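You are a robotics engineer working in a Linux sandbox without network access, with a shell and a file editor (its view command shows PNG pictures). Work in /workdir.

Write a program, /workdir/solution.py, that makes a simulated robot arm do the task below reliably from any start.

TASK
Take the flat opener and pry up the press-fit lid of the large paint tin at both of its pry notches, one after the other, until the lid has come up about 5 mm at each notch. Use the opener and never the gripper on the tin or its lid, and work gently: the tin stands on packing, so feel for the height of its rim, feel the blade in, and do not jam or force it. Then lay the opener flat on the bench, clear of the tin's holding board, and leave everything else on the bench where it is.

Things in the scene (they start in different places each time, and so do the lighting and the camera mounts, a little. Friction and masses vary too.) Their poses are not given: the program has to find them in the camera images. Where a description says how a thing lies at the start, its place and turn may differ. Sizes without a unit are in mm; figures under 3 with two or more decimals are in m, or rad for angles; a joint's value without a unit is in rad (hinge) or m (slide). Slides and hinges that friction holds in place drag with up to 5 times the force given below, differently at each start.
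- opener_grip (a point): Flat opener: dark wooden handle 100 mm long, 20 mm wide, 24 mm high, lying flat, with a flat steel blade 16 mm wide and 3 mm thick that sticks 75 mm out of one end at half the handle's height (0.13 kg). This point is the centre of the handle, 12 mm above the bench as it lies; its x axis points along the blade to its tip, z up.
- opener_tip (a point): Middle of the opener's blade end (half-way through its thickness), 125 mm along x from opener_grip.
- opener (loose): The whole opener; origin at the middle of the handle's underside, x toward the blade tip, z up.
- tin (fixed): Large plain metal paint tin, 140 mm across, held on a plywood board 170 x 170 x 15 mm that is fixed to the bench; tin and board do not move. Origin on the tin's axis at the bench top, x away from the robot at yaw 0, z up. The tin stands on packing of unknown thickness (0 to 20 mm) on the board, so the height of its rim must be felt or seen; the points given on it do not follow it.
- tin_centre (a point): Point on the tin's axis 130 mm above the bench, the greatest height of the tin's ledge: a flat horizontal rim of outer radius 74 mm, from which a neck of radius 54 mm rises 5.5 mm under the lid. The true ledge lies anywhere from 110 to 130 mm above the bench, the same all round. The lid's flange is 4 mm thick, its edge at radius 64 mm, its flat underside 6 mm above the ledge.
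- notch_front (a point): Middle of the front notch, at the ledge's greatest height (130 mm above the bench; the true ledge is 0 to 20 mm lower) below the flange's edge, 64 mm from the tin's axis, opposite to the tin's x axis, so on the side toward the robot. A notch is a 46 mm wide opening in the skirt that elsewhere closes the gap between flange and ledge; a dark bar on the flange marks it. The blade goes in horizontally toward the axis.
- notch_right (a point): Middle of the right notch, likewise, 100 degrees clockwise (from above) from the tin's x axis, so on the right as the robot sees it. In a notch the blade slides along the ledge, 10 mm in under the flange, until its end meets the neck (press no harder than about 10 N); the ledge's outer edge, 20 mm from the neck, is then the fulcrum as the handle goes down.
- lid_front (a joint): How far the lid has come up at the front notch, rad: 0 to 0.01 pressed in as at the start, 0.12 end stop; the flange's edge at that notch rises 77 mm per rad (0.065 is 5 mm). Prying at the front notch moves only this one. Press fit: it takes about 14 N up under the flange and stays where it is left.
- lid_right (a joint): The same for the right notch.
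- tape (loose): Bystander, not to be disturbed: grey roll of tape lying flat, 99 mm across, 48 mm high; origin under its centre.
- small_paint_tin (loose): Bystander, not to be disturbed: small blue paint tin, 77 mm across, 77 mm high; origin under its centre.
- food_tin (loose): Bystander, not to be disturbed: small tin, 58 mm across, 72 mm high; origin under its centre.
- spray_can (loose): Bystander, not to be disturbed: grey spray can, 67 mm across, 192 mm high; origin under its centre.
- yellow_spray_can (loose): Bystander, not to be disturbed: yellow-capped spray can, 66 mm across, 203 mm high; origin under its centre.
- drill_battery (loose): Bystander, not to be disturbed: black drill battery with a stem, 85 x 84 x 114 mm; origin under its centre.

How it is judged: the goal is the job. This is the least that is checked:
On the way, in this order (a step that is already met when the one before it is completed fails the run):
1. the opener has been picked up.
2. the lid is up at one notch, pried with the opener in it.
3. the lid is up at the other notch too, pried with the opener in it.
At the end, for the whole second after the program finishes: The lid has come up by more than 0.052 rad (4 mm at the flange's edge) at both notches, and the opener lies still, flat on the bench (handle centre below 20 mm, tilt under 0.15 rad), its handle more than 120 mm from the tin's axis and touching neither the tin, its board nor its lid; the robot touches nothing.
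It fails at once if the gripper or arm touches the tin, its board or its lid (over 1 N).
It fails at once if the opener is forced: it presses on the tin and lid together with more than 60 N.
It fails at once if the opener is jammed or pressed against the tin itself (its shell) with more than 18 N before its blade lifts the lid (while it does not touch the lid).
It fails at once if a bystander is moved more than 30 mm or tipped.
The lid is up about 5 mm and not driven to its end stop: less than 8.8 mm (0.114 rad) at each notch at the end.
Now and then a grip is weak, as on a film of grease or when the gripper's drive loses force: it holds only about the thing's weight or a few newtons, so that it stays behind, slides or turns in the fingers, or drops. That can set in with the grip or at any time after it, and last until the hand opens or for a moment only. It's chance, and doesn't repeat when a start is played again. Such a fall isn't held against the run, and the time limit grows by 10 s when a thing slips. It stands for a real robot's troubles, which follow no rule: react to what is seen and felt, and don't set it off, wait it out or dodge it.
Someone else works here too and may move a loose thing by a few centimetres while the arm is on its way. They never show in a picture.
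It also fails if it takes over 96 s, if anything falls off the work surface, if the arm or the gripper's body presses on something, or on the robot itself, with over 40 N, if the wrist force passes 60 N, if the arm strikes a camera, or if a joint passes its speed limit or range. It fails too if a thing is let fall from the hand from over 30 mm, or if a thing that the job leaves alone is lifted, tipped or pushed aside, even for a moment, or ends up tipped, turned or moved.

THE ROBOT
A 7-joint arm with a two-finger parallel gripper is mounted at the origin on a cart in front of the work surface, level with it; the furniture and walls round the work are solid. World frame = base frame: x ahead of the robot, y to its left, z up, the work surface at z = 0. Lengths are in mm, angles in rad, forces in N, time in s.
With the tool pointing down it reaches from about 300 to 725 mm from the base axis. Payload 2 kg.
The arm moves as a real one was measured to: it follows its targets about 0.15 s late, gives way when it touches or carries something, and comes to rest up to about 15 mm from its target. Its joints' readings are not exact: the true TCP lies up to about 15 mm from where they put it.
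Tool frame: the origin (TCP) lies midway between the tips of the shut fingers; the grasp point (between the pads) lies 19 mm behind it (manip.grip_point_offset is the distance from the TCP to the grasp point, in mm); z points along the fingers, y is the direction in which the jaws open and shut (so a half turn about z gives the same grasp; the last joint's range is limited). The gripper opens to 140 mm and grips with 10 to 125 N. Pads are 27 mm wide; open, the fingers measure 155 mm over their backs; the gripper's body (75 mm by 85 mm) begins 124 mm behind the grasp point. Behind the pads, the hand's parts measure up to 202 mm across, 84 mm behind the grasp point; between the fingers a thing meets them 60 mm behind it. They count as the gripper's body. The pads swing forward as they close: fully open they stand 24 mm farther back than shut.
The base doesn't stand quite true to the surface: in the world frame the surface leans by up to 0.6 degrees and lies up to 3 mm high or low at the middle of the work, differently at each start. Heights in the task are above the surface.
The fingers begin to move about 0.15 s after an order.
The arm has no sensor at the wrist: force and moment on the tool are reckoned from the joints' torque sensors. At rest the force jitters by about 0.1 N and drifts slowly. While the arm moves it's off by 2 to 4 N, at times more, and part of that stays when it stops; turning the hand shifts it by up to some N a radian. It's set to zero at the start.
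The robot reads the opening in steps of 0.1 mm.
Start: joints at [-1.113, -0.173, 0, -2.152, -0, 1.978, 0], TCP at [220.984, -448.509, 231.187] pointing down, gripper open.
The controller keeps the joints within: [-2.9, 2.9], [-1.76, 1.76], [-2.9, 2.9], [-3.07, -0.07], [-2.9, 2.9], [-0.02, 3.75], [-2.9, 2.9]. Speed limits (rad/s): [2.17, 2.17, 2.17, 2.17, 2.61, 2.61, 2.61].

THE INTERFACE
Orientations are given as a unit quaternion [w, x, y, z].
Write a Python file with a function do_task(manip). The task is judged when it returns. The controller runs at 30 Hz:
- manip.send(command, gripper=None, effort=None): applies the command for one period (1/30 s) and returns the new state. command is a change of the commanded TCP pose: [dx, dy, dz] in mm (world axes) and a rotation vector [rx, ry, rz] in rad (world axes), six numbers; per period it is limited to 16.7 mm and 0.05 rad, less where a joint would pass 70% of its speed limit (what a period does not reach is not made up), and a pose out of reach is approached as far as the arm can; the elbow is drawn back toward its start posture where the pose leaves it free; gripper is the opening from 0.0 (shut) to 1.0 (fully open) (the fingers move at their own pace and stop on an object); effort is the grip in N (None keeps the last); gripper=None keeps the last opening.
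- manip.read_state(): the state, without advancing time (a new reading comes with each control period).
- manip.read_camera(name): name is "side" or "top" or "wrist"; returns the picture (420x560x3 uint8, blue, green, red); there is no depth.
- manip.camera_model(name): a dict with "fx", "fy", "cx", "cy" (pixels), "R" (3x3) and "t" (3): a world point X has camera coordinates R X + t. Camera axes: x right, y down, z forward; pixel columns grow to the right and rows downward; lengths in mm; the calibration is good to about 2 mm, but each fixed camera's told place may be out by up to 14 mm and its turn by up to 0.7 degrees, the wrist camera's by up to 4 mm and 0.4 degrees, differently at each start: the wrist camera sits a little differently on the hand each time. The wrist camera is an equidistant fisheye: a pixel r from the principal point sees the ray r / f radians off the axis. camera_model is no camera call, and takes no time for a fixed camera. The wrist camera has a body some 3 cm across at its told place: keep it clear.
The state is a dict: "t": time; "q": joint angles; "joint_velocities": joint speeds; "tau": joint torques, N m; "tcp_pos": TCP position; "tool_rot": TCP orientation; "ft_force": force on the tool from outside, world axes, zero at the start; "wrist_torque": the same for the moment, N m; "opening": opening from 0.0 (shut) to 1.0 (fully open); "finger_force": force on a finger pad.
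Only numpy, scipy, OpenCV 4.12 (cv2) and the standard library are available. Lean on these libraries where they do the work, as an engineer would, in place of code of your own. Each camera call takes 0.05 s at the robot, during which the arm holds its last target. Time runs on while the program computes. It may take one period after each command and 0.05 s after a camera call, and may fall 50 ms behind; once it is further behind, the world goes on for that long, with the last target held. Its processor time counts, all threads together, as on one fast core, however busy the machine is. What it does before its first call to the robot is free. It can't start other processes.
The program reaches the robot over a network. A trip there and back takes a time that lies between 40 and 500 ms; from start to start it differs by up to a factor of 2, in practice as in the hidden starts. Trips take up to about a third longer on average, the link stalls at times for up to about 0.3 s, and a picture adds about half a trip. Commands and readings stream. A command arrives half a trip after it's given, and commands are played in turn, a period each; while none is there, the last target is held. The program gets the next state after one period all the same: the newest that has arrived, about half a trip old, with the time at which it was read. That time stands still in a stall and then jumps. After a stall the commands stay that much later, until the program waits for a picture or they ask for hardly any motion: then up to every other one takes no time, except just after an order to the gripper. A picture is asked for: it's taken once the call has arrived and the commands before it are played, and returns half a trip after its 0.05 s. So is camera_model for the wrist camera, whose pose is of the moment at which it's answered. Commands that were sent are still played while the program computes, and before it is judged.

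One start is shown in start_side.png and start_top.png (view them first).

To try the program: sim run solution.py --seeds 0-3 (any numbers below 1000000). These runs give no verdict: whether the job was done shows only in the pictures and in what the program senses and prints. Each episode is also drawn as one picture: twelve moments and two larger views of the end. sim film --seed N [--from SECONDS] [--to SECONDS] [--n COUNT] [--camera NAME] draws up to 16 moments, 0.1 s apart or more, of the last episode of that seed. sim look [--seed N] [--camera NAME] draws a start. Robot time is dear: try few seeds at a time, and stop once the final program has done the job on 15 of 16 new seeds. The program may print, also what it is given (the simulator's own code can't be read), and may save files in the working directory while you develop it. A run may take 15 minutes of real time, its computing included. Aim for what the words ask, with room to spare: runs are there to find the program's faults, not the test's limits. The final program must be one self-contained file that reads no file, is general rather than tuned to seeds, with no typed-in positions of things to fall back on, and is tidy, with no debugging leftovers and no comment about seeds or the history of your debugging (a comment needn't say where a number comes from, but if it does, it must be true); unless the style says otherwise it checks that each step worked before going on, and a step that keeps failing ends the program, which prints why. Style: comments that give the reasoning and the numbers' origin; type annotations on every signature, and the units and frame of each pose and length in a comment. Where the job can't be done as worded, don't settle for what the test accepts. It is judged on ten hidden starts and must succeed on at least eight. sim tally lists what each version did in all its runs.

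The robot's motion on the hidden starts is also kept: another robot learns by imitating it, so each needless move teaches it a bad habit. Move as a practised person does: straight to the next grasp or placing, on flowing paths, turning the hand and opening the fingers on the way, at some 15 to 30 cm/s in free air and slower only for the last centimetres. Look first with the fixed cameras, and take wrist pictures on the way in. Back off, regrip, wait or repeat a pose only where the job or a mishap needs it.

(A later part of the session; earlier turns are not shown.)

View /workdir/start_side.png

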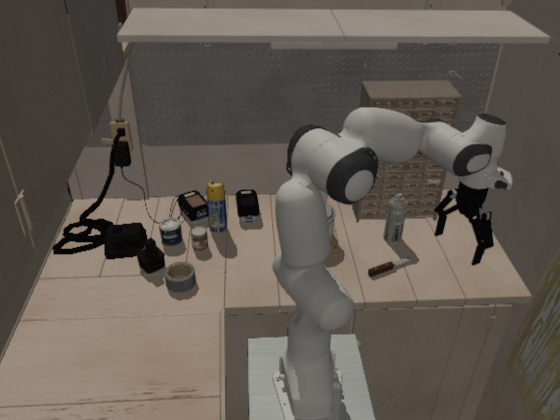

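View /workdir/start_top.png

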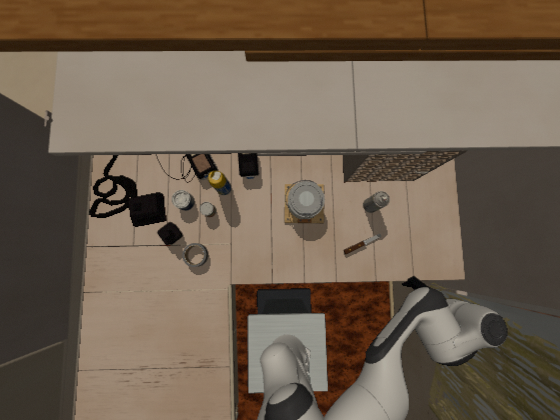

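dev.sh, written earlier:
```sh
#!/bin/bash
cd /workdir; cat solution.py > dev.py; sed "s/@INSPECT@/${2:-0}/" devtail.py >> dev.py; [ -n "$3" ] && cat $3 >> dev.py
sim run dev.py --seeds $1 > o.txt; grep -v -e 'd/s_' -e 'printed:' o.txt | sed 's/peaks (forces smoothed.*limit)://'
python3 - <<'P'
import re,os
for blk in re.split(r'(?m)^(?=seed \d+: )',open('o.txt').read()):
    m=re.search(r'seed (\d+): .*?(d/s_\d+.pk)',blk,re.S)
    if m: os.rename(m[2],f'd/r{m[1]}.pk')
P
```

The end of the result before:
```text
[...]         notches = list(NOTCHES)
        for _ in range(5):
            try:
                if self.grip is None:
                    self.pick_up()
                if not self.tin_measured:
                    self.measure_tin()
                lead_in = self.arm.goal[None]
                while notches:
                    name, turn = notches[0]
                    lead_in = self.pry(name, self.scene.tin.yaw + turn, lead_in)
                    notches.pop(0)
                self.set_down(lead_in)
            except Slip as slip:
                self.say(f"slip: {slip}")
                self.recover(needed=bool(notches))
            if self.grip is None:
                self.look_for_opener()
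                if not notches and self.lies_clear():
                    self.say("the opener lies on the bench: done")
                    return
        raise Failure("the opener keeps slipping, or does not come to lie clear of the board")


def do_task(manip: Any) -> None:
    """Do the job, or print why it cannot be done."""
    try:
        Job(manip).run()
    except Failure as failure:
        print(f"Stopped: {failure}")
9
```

```bash
cd /workdir && cat -n solution.py | sed -n 1,480p
```

```bash
cd /workdir && cat -n solution.py | sed -n '481,1000p'
```

```bash
cd /workdir && cat dev.sh devtail.py ed.py; sim tally | tail -30
```

```text
     1	"""Pry up the lid of a paint tin at its two notches with a flat opener.
     2	
     3	Plan: find opener, tin and spray can in the fixed cameras; grasp the handle under the wrist
     4	camera; measure the tin in passing; at each notch land the blade on the ledge, slide it in to the
     5	neck and lever; lay the opener down. If the opener slips, it is put down and grasped anew.
     6	
     7	Units are mm, rad, N and s. "World" is the base frame as the joint readings give it. Those are up
     8	to 15 mm out, so all that matters is measured from the hand: by the wrist camera or by touch.
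     9	A "pose" is the array [x, y, z, yaw, lean] of the TCP in the world. The tool's x axis heads along
    10	yaw, toward the blade; a positive lean tips the hand forward over the blade. Yaw is never wrapped,
    11	since it stands for the turn of the last joint.
    12	"""
    13	from __future__ import annotations
    14	
    15	from collections import deque
    16	from copy import copy
    17	from dataclasses import dataclass
    18	from itertools import product
    19	from typing import Any, Callable, Optional
    20	
    21	import cv2
    22	import numpy as np
    23	from scipy.ndimage import gaussian_filter1d
    24	from scipy.optimize import least_squares
    25	from scipy.spatial.transform import Rotation
    26	
    27	Array = np.ndarray
    28	# An edge of a model: points (n, 3) in the view's frame, mm, running anticlockwise round the thing
    29	# as the camera sees it; a channel that is higher inside; the step in it that counts as clear.
    30	Edge = tuple[Array, Array, float]
    31	
    32	UP = np.array([0.0, 0.0, 1.0])
    33	FLAT = np.array([1.0, 1.0, 0.0])
    34	
    35	# Sizes from the task, mm. Opener frame: origin at the handle's centre, x to the tip, z up.
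    36	TIP_X, BLADE_THICK, HANDLE_HALF_HEIGHT = 125.0, 3.0, 12.0
    37	WOOD_BACK, WOOD_FRONT = -50.3, 42.3  # as wrist pictures show it: a steel ferrule takes 8 mm
    38	RIVETS_X, RIVET_R = (-25.7, 20.0), 3.2  # brass, on the handle's top; from wrist pictures
    39	NECK_R, FLANGE_R, LEDGE_R = 54.0, 64.0, 74.0
    40	GAP, FLANGE_TOP = 6.0, 10.0  # the flange's underside and top, above the ledge
    41	LID_LEVER = 77.0  # from the flange's edge to the line it hinges on
    42	GIVE = 2.9  # by which the rise falls short of rigid geometry; measured by touch and in pictures
    43	LEDGE_HEIGHT = 120.0  # above the bench; the middle of its range
    44	BOARD_HALF, BOARD_TOP = 85.0, 15.0
    45	CAN_R, CAN_HEIGHT = 33.5, 192.0
    46	# Heading of the blade in each notch, from the tin's x axis, rad.
    47	NOTCHES = (("front", 0.0), ("right", np.radians(80.0)))
    48	
    49	# The room the furniture leaves, world, mm, triangulated from the two fixed cameras.
    50	CABINET_FRONT_X, CABINET_SIDE_Y, SHELF_FRONT_X, SHELF_Z, BENCH_FRONT_X = 690., -255., 625., 650., 280.
    51	
    52	PERIOD = 1 / 30  # s
    53	LAG = 7  # periods from a command to its reading: the arm's 0.15 s and a trip over the network
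    54	GRIP_FORCE = 100.0  # N; the pads have to carry the prying moment by friction alone
    55	OPENING = 60 / 140  # 20 mm of room each side of the handle, and slim enough to pass a can
    56	FREE_SPEED, ACCELERATION, FEEL_SPEED = 280.0, 650.0, 15.0  # mm/s, mm/s^2, mm/s
    57	TURN_RADIUS = 215.0  # mm of path that 1 rad counts as: keeps turns below 1.5 rad/s, the limit
    58	LANDING_PITCH = 0.03  # rad, tip down, so that it is the tip which meets the ledge
    59	WANTED_RISE = 5.7  # mm; "about 5", with room above the least that counts (4)
    60	PRY_ANGLE = 0.5  # rad; gives that rise with the blade fully in (see lid_rise)
    61	
    62	
    63	class Failure(Exception):
    64	    """A step keeps failing, and the job ends."""
    65	
    66	
    67	class Slip(Exception):
    68	    """The opener is no longer held as it was grasped."""
    69	
    70	
    71	# ------------------------------------------------------------------------------------ geometry
    72	
    73	def wrap(angle: float) -> float:
    74	    """The same angle within +-pi, rad."""
    75	    return (angle + np.pi) % (2 * np.pi) - np.pi
    76	
    77	
    78	def heading(yaw: Any) -> Array:
    79	    """Horizontal unit vector(s) at yaw, rad."""
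    80	    return np.stack([np.cos(yaw), np.sin(yaw), np.zeros_like(yaw)], -1)
    81	
    82	
    83	def bearing(vector: Array) -> Any:
    84	    """Yaw of vector(s), rad."""
    85	    return np.arctan2(vector[..., 1], vector[..., 0])
    86	
    87	
    88	def ease(u: Any) -> Any:
    89	    """Smooth step from 0 to 1 as u goes from 0 to 1."""
    90	    u = np.clip(u, 0, 1)
    91	    return u * u * (3 - 2 * u)
    92	
    93	
    94	def tool_rotation(pose: Array) -> Rotation:
    95	    """Tool-to-world rotation of a pose, or of an (n, 5) array of them."""
    96	    return Rotation.from_euler("ZYX", np.stack(
    97	        [pose[..., 3], pose[..., 4], np.full_like(pose[..., 3], np.pi)], -1))
    98	
    99	
   100	def lattice(centre: Array, half_x: float, half_y: float, step: float) -> Array:
   101	    """Horizontal grid (nx, ny, 3) of points round centre, mm."""
   102	    xs, ys = (np.arange(-half, half + step / 2, step) for half in (half_x, half_y))
   103	    return centre + np.stack(np.meshgrid(xs, ys, [0.0], indexing="ij"), -1)[:, :, 0]
   104	
   105	
   106	def placed(points: Array, origin: Array, yaw: float) -> Array:
   107	    """Points of a thing's own frame (mm), when it stands level at origin, turned by yaw."""
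   108	    return origin + points @ np.array([heading(yaw), heading(yaw + np.pi / 2), UP])
   109	
   110	
   111	def lid_rise(depth: float, angle: float) -> float:
   112	    """Rise of the flange's edge, mm, with the blade tilted up by angle (rad) on the ledge's edge
   113	    and reaching depth (mm) past it. It is the tip's upper corner that lifts the flange."""
   114	    height = depth * np.sin(angle) + BLADE_THICK * np.cos(angle)
   115	    radius = LEDGE_R - depth * np.cos(angle) + BLADE_THICK * np.sin(angle)
   116	    return (height - GAP) * LID_LEVER / (LID_LEVER - FLANGE_R + radius) - GIVE
   117	
   118	
   119	@dataclass
   120	class Tin:
   121	    base: Array  # its axis at the bench top, world, mm
   122	    yaw: float  # of its x axis, world, rad
   123	    ledge: float  # world z of the ledge, mm
   124	
   125	
   126	@dataclass
   127	class Grip:
   128	    """How the opener sits in the hand."""
   129	    centre: Array  # the handle's centre from the TCP, mm: along the blade, to its left, up
   130	    lean: float  # the hand's lean at which the blade is level, rad
   131	
   132	    def in_tool(self, x: Any) -> Array:
   133	        """Tool coordinates, mm, of the point(s) at x (mm, opener frame) on the opener's axis."""
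   134	        level = self.centre + np.multiply.outer(x, [1.0, 0.0, 0.0])
   135	        return tool_rotation(np.array([0, 0, 0, 0, self.lean])).inv().apply(level)
   136	
   137	    def pose(self, x: float, point: Array, yaw: float, pitch: float = 0.0) -> Array:
   138	        """The pose that puts the opener's point x at point (world, mm), its tip down by pitch."""
   139	        pose = np.r_[point, yaw, self.lean + pitch]
   140	        pose[:3] -= tool_rotation(pose).apply(self.in_tool(x))
   141	        return pose
   142	
   143	
   144	# ---------------------------------------------------------------------------------- perception
   145	
   146	def sample(channel: Array, pixels: Array) -> Array:
   147	    """Values of an image channel at pixels (..., n, 2)."""
   148	    grid = pixels.astype(np.float32).reshape(-1, pixels.shape[-2], 2)
   149	    values = cv2.remap(channel, grid, None, cv2.INTER_LINEAR, borderMode=cv2.BORDER_REPLICATE)
   150	    return values.reshape(pixels.shape[:-1])
   151	
   152	
   153	class View:
   154	    """A picture and its camera: a point X (mm) has camera coordinates rot X + shift."""
   155	
   156	    def __init__(self, image: Array, model: dict, rot: Array, shift: Array, fisheye: bool) -> None:
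   157	        self.rot, self.shift, self.fisheye = np.asarray(rot), np.asarray(shift), fisheye
   158	        self.focal = np.array([model["fx"], model["fy"]])
   159	        self.centre = np.array([model["cx"], model["cy"]])
   160	        self.eye = -self.rot.T @ self.shift
   161	        # Ratios of colours (differences of logarithms) hardly change in shadows.
   162	        blue, green, red = cv2.split(np.log(image.astype(np.float32) + 10))
   163	        self.light = (blue + green + red) / 3
   164	        self.red, self.yellow, self.warm = red - green, green - blue, red - blue
   165	        self.wood = self.warm + self.red - self.light  # browner and darker than any shadow
   166	
   167	    def reframed(self, rot: Array, shift: Array) -> View:
   168	        """The same picture, for points of another frame."""
   169	        view = copy(self)
   170	        view.rot, view.shift, view.eye = rot, shift, -rot.T @ shift
   171	        return view
   172	
   173	    def project(self, points: Array) -> Array:
   174	        """Pixels (..., 2) of points (..., 3)."""
   175	        cam = points @ self.rot.T + self.shift
   176	        off_axis = np.hypot(cam[..., 0], cam[..., 1]) + 1e-9
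   177	        scale = np.arctan2(off_axis, cam[..., 2]) / off_axis if self.fisheye else 1 / cam[..., 2]
   178	        return cam[..., :2] * scale[..., None] * self.focal + self.centre
   179	
   180	    def at(self, channel: Array, points: Array) -> Array:
   181	        """Values of a channel where points (..., n, 3) appear."""
   182	        return sample(channel, self.project(points))
   183	
   184	    def shows(self, pixels: Array) -> Array:
   185	        """Whether wrist pixels are in the picture and clear of the hand, whose linkages fill a
   186	        wedge that begins at the finger tips (pixel figures read off wrist pictures)."""
   187	        aside = np.abs(pixels[..., 0] - 266)
   188	        in_wedge = (aside > 45) & (pixels[..., 1] > 195 + 0.7 * aside)
   189	        return ~in_wedge & (pixels > 4).all(-1) & (pixels < [555, 415]).all(-1)
   190	
   191	    def normals(self, points: Array) -> tuple[Array, Array]:
   192	        """Pixels of an edge's points, and the unit normals there that point inside."""
   193	        pixels = self.project(points)
   194	        tangent = np.gradient(pixels, axis=0)
   195	        return pixels, tangent[:, ::-1] * [1, -1] / np.linalg.norm(tangent, axis=1)[:, None]
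   196	
   197	
   198	def find_tin(top: View) -> Tin:
   199	    """The tin, roughly, from above: the lid's concentric rings, then the square board."""
   200	    grid = lattice(np.array([525.0, 0.0, LEDGE_HEIGHT]), 225, 400, 3.0)  # all within reach
   201	    light = top.at(top.light, grid)
   202	    slope = cv2.Sobel(light, -1, 0, 1) + 1j * cv2.Sobel(light, -1, 1, 0)
   203	    # Squaring the gradient as a complex number drops its sign: rings may be dark or light.
   204	    grain = (slope ** 2 / (np.abs(slope) ** 2 + 0.15 ** 2)).astype(np.complex64)
   205	    offset = lattice(np.zeros(3), 81, 81, 3.0) @ np.array([1, 1j, 0])
   206	    band = (np.abs(offset) > NECK_R - 8) & (np.abs(offset) < LEDGE_R + 5)
   207	    kernel = band * np.exp(2j * np.angle(offset)) / band.sum()
   208	    rings = cv2.filter2D(grain.real, -1, kernel.real) + cv2.filter2D(grain.imag, -1, kernel.imag)
   209	
   210	    along = np.r_[np.linspace(-80, -45, 6), np.linspace(45, 80, 6)]  # the tin hides the middle
   211	    yaws = np.radians(np.arange(-70, 70.1, 1.5))  # the front notch faces the robot
   212	
   213	    def outline(half: float) -> Array:
   214	        across, z = np.full_like(along, half), np.full_like(along, BOARD_TOP)
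   215	        return np.r_[np.c_[-across, along, z], np.c_[along, across, z], np.c_[along, -across, z]]
   216	
   217	    def mean_at(channel: Array, points: Array, bases: Array) -> Array:
   218	        turned = np.array([placed(points, np.zeros(3), yaw) for yaw in yaws])
   219	        return top.at(channel, bases[:, None, None] + turned).mean(-1)
   220	
   221	    # A brown cleat on the board's front side tells that side from the other three.
   222	    cleat = np.linspace([-78, -20, 23], [-78, 20, 23], 7)
   223	    candidates = []
   224	    for _ in range(3):  # other round things show rings too, but have no board
   225	        peak = np.unravel_index(rings.argmax(), rings.shape)
   226	        bases = lattice(grid[peak] * FLAT, 6, 6, 3.0).reshape(-1, 3)
   227	        board = (mean_at(top.yellow, outline(BOARD_HALF - 5), bases)
   228	                 - mean_at(top.yellow, outline(BOARD_HALF + 6), bases)
   229	                 + 0.3 * mean_at(top.red, cleat, bases))
   230	        i, j = np.unravel_index(board.argmax(), board.shape)
   231	        candidates.append((rings[peak] + board[i, j], Tin(bases[i], yaws[j], LEDGE_HEIGHT)))
   232	        rings[np.linalg.norm(grid - grid[peak], axis=-1) < 60] = -1
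   233	    score, tin = max(candidates, key=lambda candidate: candidate[0])
   234	    if score < 0.4:
   235	        raise Failure("the top camera does not show the tin")
   236	    return tin
   237	
   238	
   239	def find_can(top: View) -> Array:
   240	    """Foot of the spray can (world, mm), the one bystander on the opener's side of the tin:
   241	    an upright cylinder that is darker, greyer and more patterned than the bench round it."""
   242	    feet = lattice(np.array([550.0, -400.0, 0.0]), 200, 200, 5.0).reshape(-1, 3)
   243	    slope = np.hypot(cv2.Sobel(top.light, -1, 0, 1), cv2.Sobel(top.light, -1, 1, 0))
   244	    pattern = cv2.blur(np.minimum(slope, 0.6), (3, 3))
   245	    # Its silhouette: round the foot, up one side, round the shoulder, down the other side.
   246	    heights = np.array([0, 0, 0, 40, 80, 120, 160, 160, 160, 120, 80, 40.0])
   247	    turns = np.pi * np.array([-.7, 1, .7, .5, .5, .5, .3, 0, -.3, -.5, -.5, -.5])
   248	    spokes = heading(bearing(feet - top.eye)[:, None] + turns)
   249	    inner, outer = (top.project(feet[:, None] + radius * spokes + heights[:, None] * UP)
   250	                    for radius in (CAN_R - 12, CAN_R + 14))
   251	    score = sum(weight * np.clip(sample(channel, inner) - sample(channel, outer), -cap, cap)
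   252	                for channel, weight, cap in ((pattern, 1, .3), (top.red, -2, .1), (top.light, -.5, .3)))
   253	    return feet[score.mean(1).argmax()]
   254	
   255	
   256	def find_handle(view: View, centre: Array, radius: float,
   257	                tin: Tin) -> Optional[tuple[Array, float]]:
   258	    """The best brown bar of the handle's size within radius (mm) of centre, at centre's height:
   259	    the opener's origin (world, mm) and yaw, if the blade's side is the right one (or +pi)."""
   260	    grid = lattice(centre, radius + 85, radius + 85, 3.0)  # room for the handle's surroundings
   261	    pixels = view.project(grid)
   262	    brown = np.clip(sample(view.red, pixels), 0, 0.5) + np.clip(sample(view.warm, pixels), 0, 1) / 2
   263	    # The board is brownish too, and so is the floor in front of the bench.
   264	    allowed = ((np.linalg.norm((grid - tin.base) * FLAT, axis=-1) > BOARD_HALF + 15)
   265	               & (grid[..., 0] > BENCH_FRONT_X + 40) & (np.linalg.norm(grid - centre, axis=-1) < radius))
   266	    size, middle = brown.shape, (len(brown) - 1) / 2
   267	    best, found = 0.13, None  # handles score 0.23 and more
   268	    for yaw in np.radians(np.arange(0, 180, 6.0)):
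   269	        # Turn the map so that yaw runs down its columns; cells are 3 mm. Each third of the
   270	        # handle must stand out from both flanks, and nothing must continue past its ends.
   271	        turn = cv2.getRotationMatrix2D((middle, middle), -np.degrees(yaw), 1)
   272	        turned = cv2.blur(cv2.warpAffine(brown, turn, size, borderMode=cv2.BORDER_REPLICATE), (5, 11))
   273	        ridge = turned - np.maximum(np.roll(turned, 7, 1), np.roll(turned, -7, 1))
   274	        thirds = np.array([np.roll(ridge, cells, 0) for cells in (-10, 0, 10)])
   275	        beyond = np.maximum(np.roll(ridge, 23, 0), np.roll(ridge, -23, 0)).clip(0)
   276	        score = allowed * cv2.warpAffine((thirds.min(0) + thirds.mean(0) - beyond) / 2, turn, size,
   277	                                         flags=cv2.WARP_INVERSE_MAP | cv2.INTER_LINEAR)
   278	        peak = np.unravel_index(score.argmax(), size)
   279	        if score[peak] > best:
   280	            best, found = score[peak], (grid[peak], yaw)
   281	    return found
   282	
   283	
   284	def blade_vote(view: View, middle: Array, yaw: float) -> float:
   285	    """Positive if the blade lies toward yaw from the wood's middle (world, mm), negative if the
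   286	    other way. Steel is bluer than the bench, or in a glare at least leaves an outline."""
   287	    strip = np.stack(np.meshgrid(np.linspace(58, 115, 12), [-18, -4, 0, 4, 18], [-6.0],
   288	                                 indexing="ij"), -1)[:, :, 0]
   289	    evidence = []
   290	    for side in (yaw, yaw + np.pi):
   291	        pixels = view.project(placed(strip, middle, side))
   292	        warm, light = sample(view.warm, pixels), sample(view.light, pixels)
   293	        bluer = np.minimum(warm[:, 0], warm[:, 4]) - warm[:, 1:4].mean(1)
   294	        outlined = np.abs(np.diff(light, axis=1)).max(1)
   295	        evidence.append(bluer.clip(-0.02, 0.3).mean() + 0.2 * outlined.clip(0, 0.2).mean())
   296	    return evidence[0] - evidence[1]
   297	
   298	
   299	def fit_edges(view: View, model: Callable[[Array], list[Edge]], guess: Array, slack: Array,
   300	              reaches: tuple[float, ...]) -> tuple[Array, list[float]]:
   301	    """Move a model's parameters from guess (good to about slack) until its edges lie on the
   302	    picture's, searching each of reaches (pixels) in turn. Also returns, for each edge, the share
   303	    of its points that fit within a pixel."""
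   304	    params = guess
   305	    for reach in reaches:
   306	        offsets = np.arange(-reach, reach + 0.25, 0.5)
   307	        edges, rows = model(params), []
   308	        for points, channel, clear in edges:
   309	            pixels, normals = view.normals(points)
   310	            across = pixels[:, None] + offsets[:, None] * normals[:, None]
   311	            steps = (sample(channel, across + normals[:, None])
   312	                     - sample(channel, across - normals[:, None])) / clear
   313	            rows.append((pixels, normals, steps * view.shows(pixels)[:, None]))
   314	        pixels, normals, steps = (np.vstack(column) for column in zip(*rows))
   315	        # The strongest step, the nearer preferred, placed between samples by a parabola.
   316	        best = (np.sqrt(steps.clip(0)) * (1 - 0.4 * (offsets / reach) ** 2)).argmax(1)
   317	        best = best.clip(1, len(offsets) - 2)
   318	        before, peak, after = (steps[np.arange(len(best)), best + k] for k in (-1, 0, 1))
   319	        between = (before - after) / np.minimum(before - 2 * peak + after, -1e-6) / 4
   320	        seen = pixels + (offsets[best] + between.clip(-0.5, 0.5))[:, None] * normals
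   321	        weight = peak.clip(0, 1) * (peak > 0.3)
   322	
   323	        def misfit(trial: Array) -> Array:
   324	            expected = view.project(np.vstack([edge[0] for edge in model(trial)]))
   325	            return np.r_[weight * ((expected - seen) * normals).sum(1), 0.3 * (trial - guess) / slack]
   326	
   327	        result = least_squares(misfit, params, loss="cauchy", f_scale=max(0.4, reach / 4),
   328	                               x_scale=slack, max_nfev=8)
   329	        params = result.x
   330	    fits = np.abs(result.fun[:len(weight)]) < weight
   331	    ends = np.cumsum([len(edge[0]) for edge in edges])[:-1]
   332	    return params, [part.mean() for part in np.split(fits, ends)]
   333	
   334	
   335	def fit_handle(view: View, guess: Array, sides_to: float) -> Optional[Array]:
   336	    """[x, y, z, yaw] of the level opener in the view's frame (mm, rad), from the outline of its
   337	    wood, whose length gives the distance. The long sides are used up to opener x = sides_to."""
   338	    eye = placed(view.eye - guess[:3], np.zeros(3), -guess[3])
   339	    # A side that faces the camera is outlined at the bottom. The corners' radius is about 3 mm.
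   340	    right, left, back = (-9.0 if faces else 9.0
   341	                         for faces in (eye[1] < -10, eye[1] > 10, eye[0] < WOOD_BACK))
   342	    lines = (np.linspace([-44, -10, right], [sides_to, -10, right], 12),
   343	             np.linspace([sides_to, 10, left], [-44, 10, left], 12),
   344	             np.linspace([WOOD_BACK, 5, back], [WOOD_BACK, -5, back], 8),
   345	             np.linspace([WOOD_FRONT, -5, 12], [WOOD_FRONT, 5, 12], 8))
   346	
   347	    # The rivets outvote an end that a seam of the bench or a shadow seems to lengthen.
   348	    rivets = [[x, 0, 12] + RIVET_R * heading(np.linspace(0, 2 * np.pi, 14, False)) for x in RIVETS_X]
   349	
   350	    def model(params: Array) -> list[Edge]:
   351	        return ([(placed(line, params[:3], params[3]), view.wood, 0.6) for line in lines]
   352	                + [(placed(rivet, params[:3], params[3]), view.light, 0.3) for rivet in rivets])
   353	
   354	    params, shares = fit_edges(view, model, guess, np.array([10, 10, 10, 0.1]), (9, 4, 2, 1.5))
   355	    marks = sum(share >= 0.5 for share in shares[2:])  # ends and rivets; two fix the length
   356	    return params if marks >= 2 and shares[3] >= 0.5 and max(shares[:2]) >= 0.5 else None
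   357	
   358	
   359	def fit_tin(view: View, rough: Tin) -> Optional[Tin]:
   360	    """The tin from a slanting wrist picture. The board fixes its axis and yaw, and the parallax
   361	    of the ledge and flange against the board gives their height."""
   362	    toward = bearing(view.eye - rough.base)
   363	    eye = placed(view.eye - rough.base, np.zeros(3), -rough.yaw)
   364	    sides = []
   365	    for angle in np.arange(4) * np.pi / 2:
   366	        out, along = heading(angle), heading(angle + np.pi / 2)
   367	        if eye @ out > BOARD_HALF:  # faces the camera: outlined at the bottom, at full length
   368	            sides.append(BOARD_HALF * out + np.outer(np.linspace(-78, 78, 20), along))
   369	        elif abs(eye @ along) > BOARD_HALF:  # faces away: the tin hides all but its near end
   370	            span = np.sort(np.sign(eye @ along) * np.linspace(45, 80, 10))
   371	            sides.append(BOARD_HALF * out + BOARD_TOP * UP + np.outer(span, along))
   372	    near = heading(toward + np.linspace(-1.2, 1.2, 30))
   373	    far = heading(toward + np.linspace(1.4, 2 * np.pi - 1.4, 40))
   374	    cool = -view.warm
   375	
   376	    def model(params: Array) -> list[Edge]:  # params: base x, y, z, yaw, ledge above the base
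   377	        ledge = params[:3] + params[4] * UP
   378	        return [(ledge + LEDGE_R * near, view.light, 0.15),  # tops are lighter than walls
   379	                (ledge + FLANGE_TOP * UP + FLANGE_R * near, view.light, 0.15),
   380	                (ledge + LEDGE_R * far, cool, 0.1),  # metal against the bench
   381	                *((placed(side, params[:3], params[3]), view.yellow, 0.15) for side in sides)]
   382	
   383	    def agreement(edges: list[Edge], shifts: Array) -> Array:
   384	        total = np.zeros(len(shifts))
   385	        for points, channel, clear in edges:
   386	            pixels, reach = view.project(points + shifts[:, None]), 2.5 * view.normals(points)[1]
   387	            steps = (sample(channel, pixels + reach) - sample(channel, pixels - reach)) / clear
   388	            total += (steps.clip(-0.3, 1) * view.shows(pixels)).sum(1)
   389	        return total
   390	
   391	    # The top camera's and the arm's errors add up to some 50 mm: search that far, then refine.
   392	    params = np.r_[rough.base, rough.yaw, rough.ledge - rough.base[2]]
   393	    for half, step, lifts in ((52, 4, (-7, 0, 7)), (6, 2, (-8, -6, -4, -2, 0, 2, 4, 6, 8))):
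   394	        edges, shifts = model(params), lattice(np.zeros(3), half, half, step).reshape(-1, 3)
   395	        scores = agreement(edges[3:], shifts) + [agreement(edges[:3], shifts + lift * UP)
   396	                                                 for lift in lifts]
   397	        i, j = np.unravel_index(scores.argmax(), scores.shape)
   398	        params = params + np.r_[shifts[j], 0, lifts[i]]
   399	    params, shares = fit_edges(view, model, params, np.array([10, 10, 4, 0.1, 10]), (4, 2.5, 1.5))
   400	    if sum(shares[:3]) < 0.8 or sum(shares[3:]) < 1.0 or abs(params[4] - LEDGE_HEIGHT) > 17:
   401	        return None
   402	    return Tin(params[:3], params[3], params[2] + params[4])
   403	
   404	
   405	# ------------------------------------------------------------------------------------ planning
   406	
   407	# Spheres (x, y, z in the tool frame, radius; mm) round the fingers at OPENING, the gripper's body,
   408	# the camera, the last link with its spur, and the wrist. From the task's sizes and the pictures.
   409	HAND_SPHERES = np.array(
   410	    [(0, side * y, z, radius) for side in (-1, 1)
   411	     for y, z, radius in ((35, -18, 13), (38, -55, 15), (38, -93, 17), (42, -132, 18), (46, -170, 19))]
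   412	    + [(0, 0, -180, 46), (-65, -10, -223, 25), (0, 0, -265, 50), (45, 45, -270, 35), (0, 0, -355, 62)],
   413	    float)
   414	
   415	
   416	def reach_shortfall(poses: Array) -> Array:
   417	    """By how much (mm) each of poses (n, 5) comes too near to folding or stretching the elbow.
   418	    From the Franka's link lengths, which reproduce the start pose: the wrist lies 351 mm behind
   419	    the TCP and 88 mm toward the base, the shoulder 333 mm up, and the elbow's range lets them be
   420	    202 to 720 mm apart."""
   421	    fingers = tool_rotation(poses).apply(UP)
   422	    wrist = poses[:, :3] - 351 * fingers
   423	    outward = wrist * FLAT - fingers * (wrist * FLAT * fingers).sum(1)[:, None]
   424	    wrist -= 88 * outward / np.linalg.norm(outward, axis=1)[:, None]
   425	    span = np.linalg.norm(wrist - 333 * UP, axis=1)
   426	    return np.maximum(245 - span, span - 685).clip(0)
   427	
   428	
   429	@dataclass
   430	class Scene:
   431	    """What the hand has to keep clear of."""
   432	    tin: Tin
   433	    can: Array  # its foot, world, mm
   434	
   435	    def crowding(self, poses: Array, grip: Optional[Grip]) -> Array:
   436	        """Cost of each of poses (n, 5): squares of the mm by which margins are cut into."""
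   437	        spheres = HAND_SPHERES
   438	        if grip is not None:
   439	            xs = np.linspace(-42, TIP_X - 6, 6)
   440	            spheres = np.r_[spheres, np.c_[grip.in_tool(xs), np.where(xs < 50, 13, 6)]]
   441	        points = poses[:, None, :3] + spheres[:, :3] @ tool_rotation(poses).inv().as_matrix()
   442	        x, y, z = np.moveaxis(points, -1, 0)
   443	
   444	        def outside(first: Array, second: Array) -> Array:  # distance to a square corner
   445	            return np.hypot(first.clip(0), second.clip(0)) + np.maximum(first, second).clip(None, 0)
   446	
   447	        def off_cylinder(foot: Array, radius: float, top: float) -> Array:
   448	            return outside(np.hypot(x - foot[0], y - foot[1]) - radius, z - top)
   449	
   450	        tin = self.tin
   451	        on_board = np.abs(placed(points - tin.base, np.zeros(3), -tin.yaw)[..., :2]).max(-1)
   452	        distances_and_margins = (
   453	            (off_cylinder(self.can, CAN_R + 25, CAN_HEIGHT), 25),  # wider: only roughly placed
   454	            (off_cylinder(tin.base, LEDGE_R, tin.ledge + FLANGE_TOP + WANTED_RISE),
   455	             np.where(np.arange(len(spheres)) < len(HAND_SPHERES), 25, 0)),  # the blade must get there
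   456	            (outside(on_board - BOARD_HALF, z - tin.base[2] - 2 * BOARD_TOP), 25),
   457	            (outside(CABINET_FRONT_X - x, y - CABINET_SIDE_Y), 25),
   458	            (outside(SHELF_FRONT_X - x, SHELF_Z - z), 25))
   459	        cuts = sum((margin + spheres[:, 3] - distance).clip(0).max(1) ** 2
   460	                   for distance, margin in distances_and_margins)
   461	        return cuts + 4 * reach_shortfall(poses) ** 2
   462	
   463	    def route(self, start: Array, end: Array, grip: Optional[Grip], rise: float,
   464	              fall: float) -> Array:
   465	        """The shortest uncrowded path (n, 5) between two poses that sets out upward by at least
   466	        rise and comes in from at least fall above (mm). It is a Bezier curve in radius, bearing
   467	        and height about the tin's axis, so that it goes round the tin of itself."""
   468	        def polar(pose: Array) -> Array:
   469	            away = (pose[:3] - self.tin.base) * FLAT
   470	            return np.array([np.linalg.norm(away), wrap(bearing(away) + np.pi / 2) - np.pi / 2, pose[2]])
   471	
   472	        def curve(count: int, up: float, down: float, swing: float, turn: tuple[float, float]) -> Array:
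   473	            u = np.linspace(0, 1, count)[:, None]
   474	            a, d = polar(start), polar(end)
   475	            b = a + [0, 0, up] if up else (2 * a + d) / 3
   476	            c = d + [0, 0, down] if down else (a + 2 * d) / 3
   477	            r, angle, z = ((1 - u) ** 3 * a + 3 * u * (1 - u) * ((1 - u) * b + u * c) + u ** 3 * d).T
   478	            points = self.tin.base * FLAT + r[:, None] * heading(angle) + z[:, None] * UP
   479	            points[:, 0] -= swing * np.sin(np.pi * u[:, 0]) ** 2  # toward the robot
   480	            return np.c_[points, start[3:] + (end[3:] - start[3:]) * ease((u - turn[0]) / (turn[1] - turn[0]))]
```

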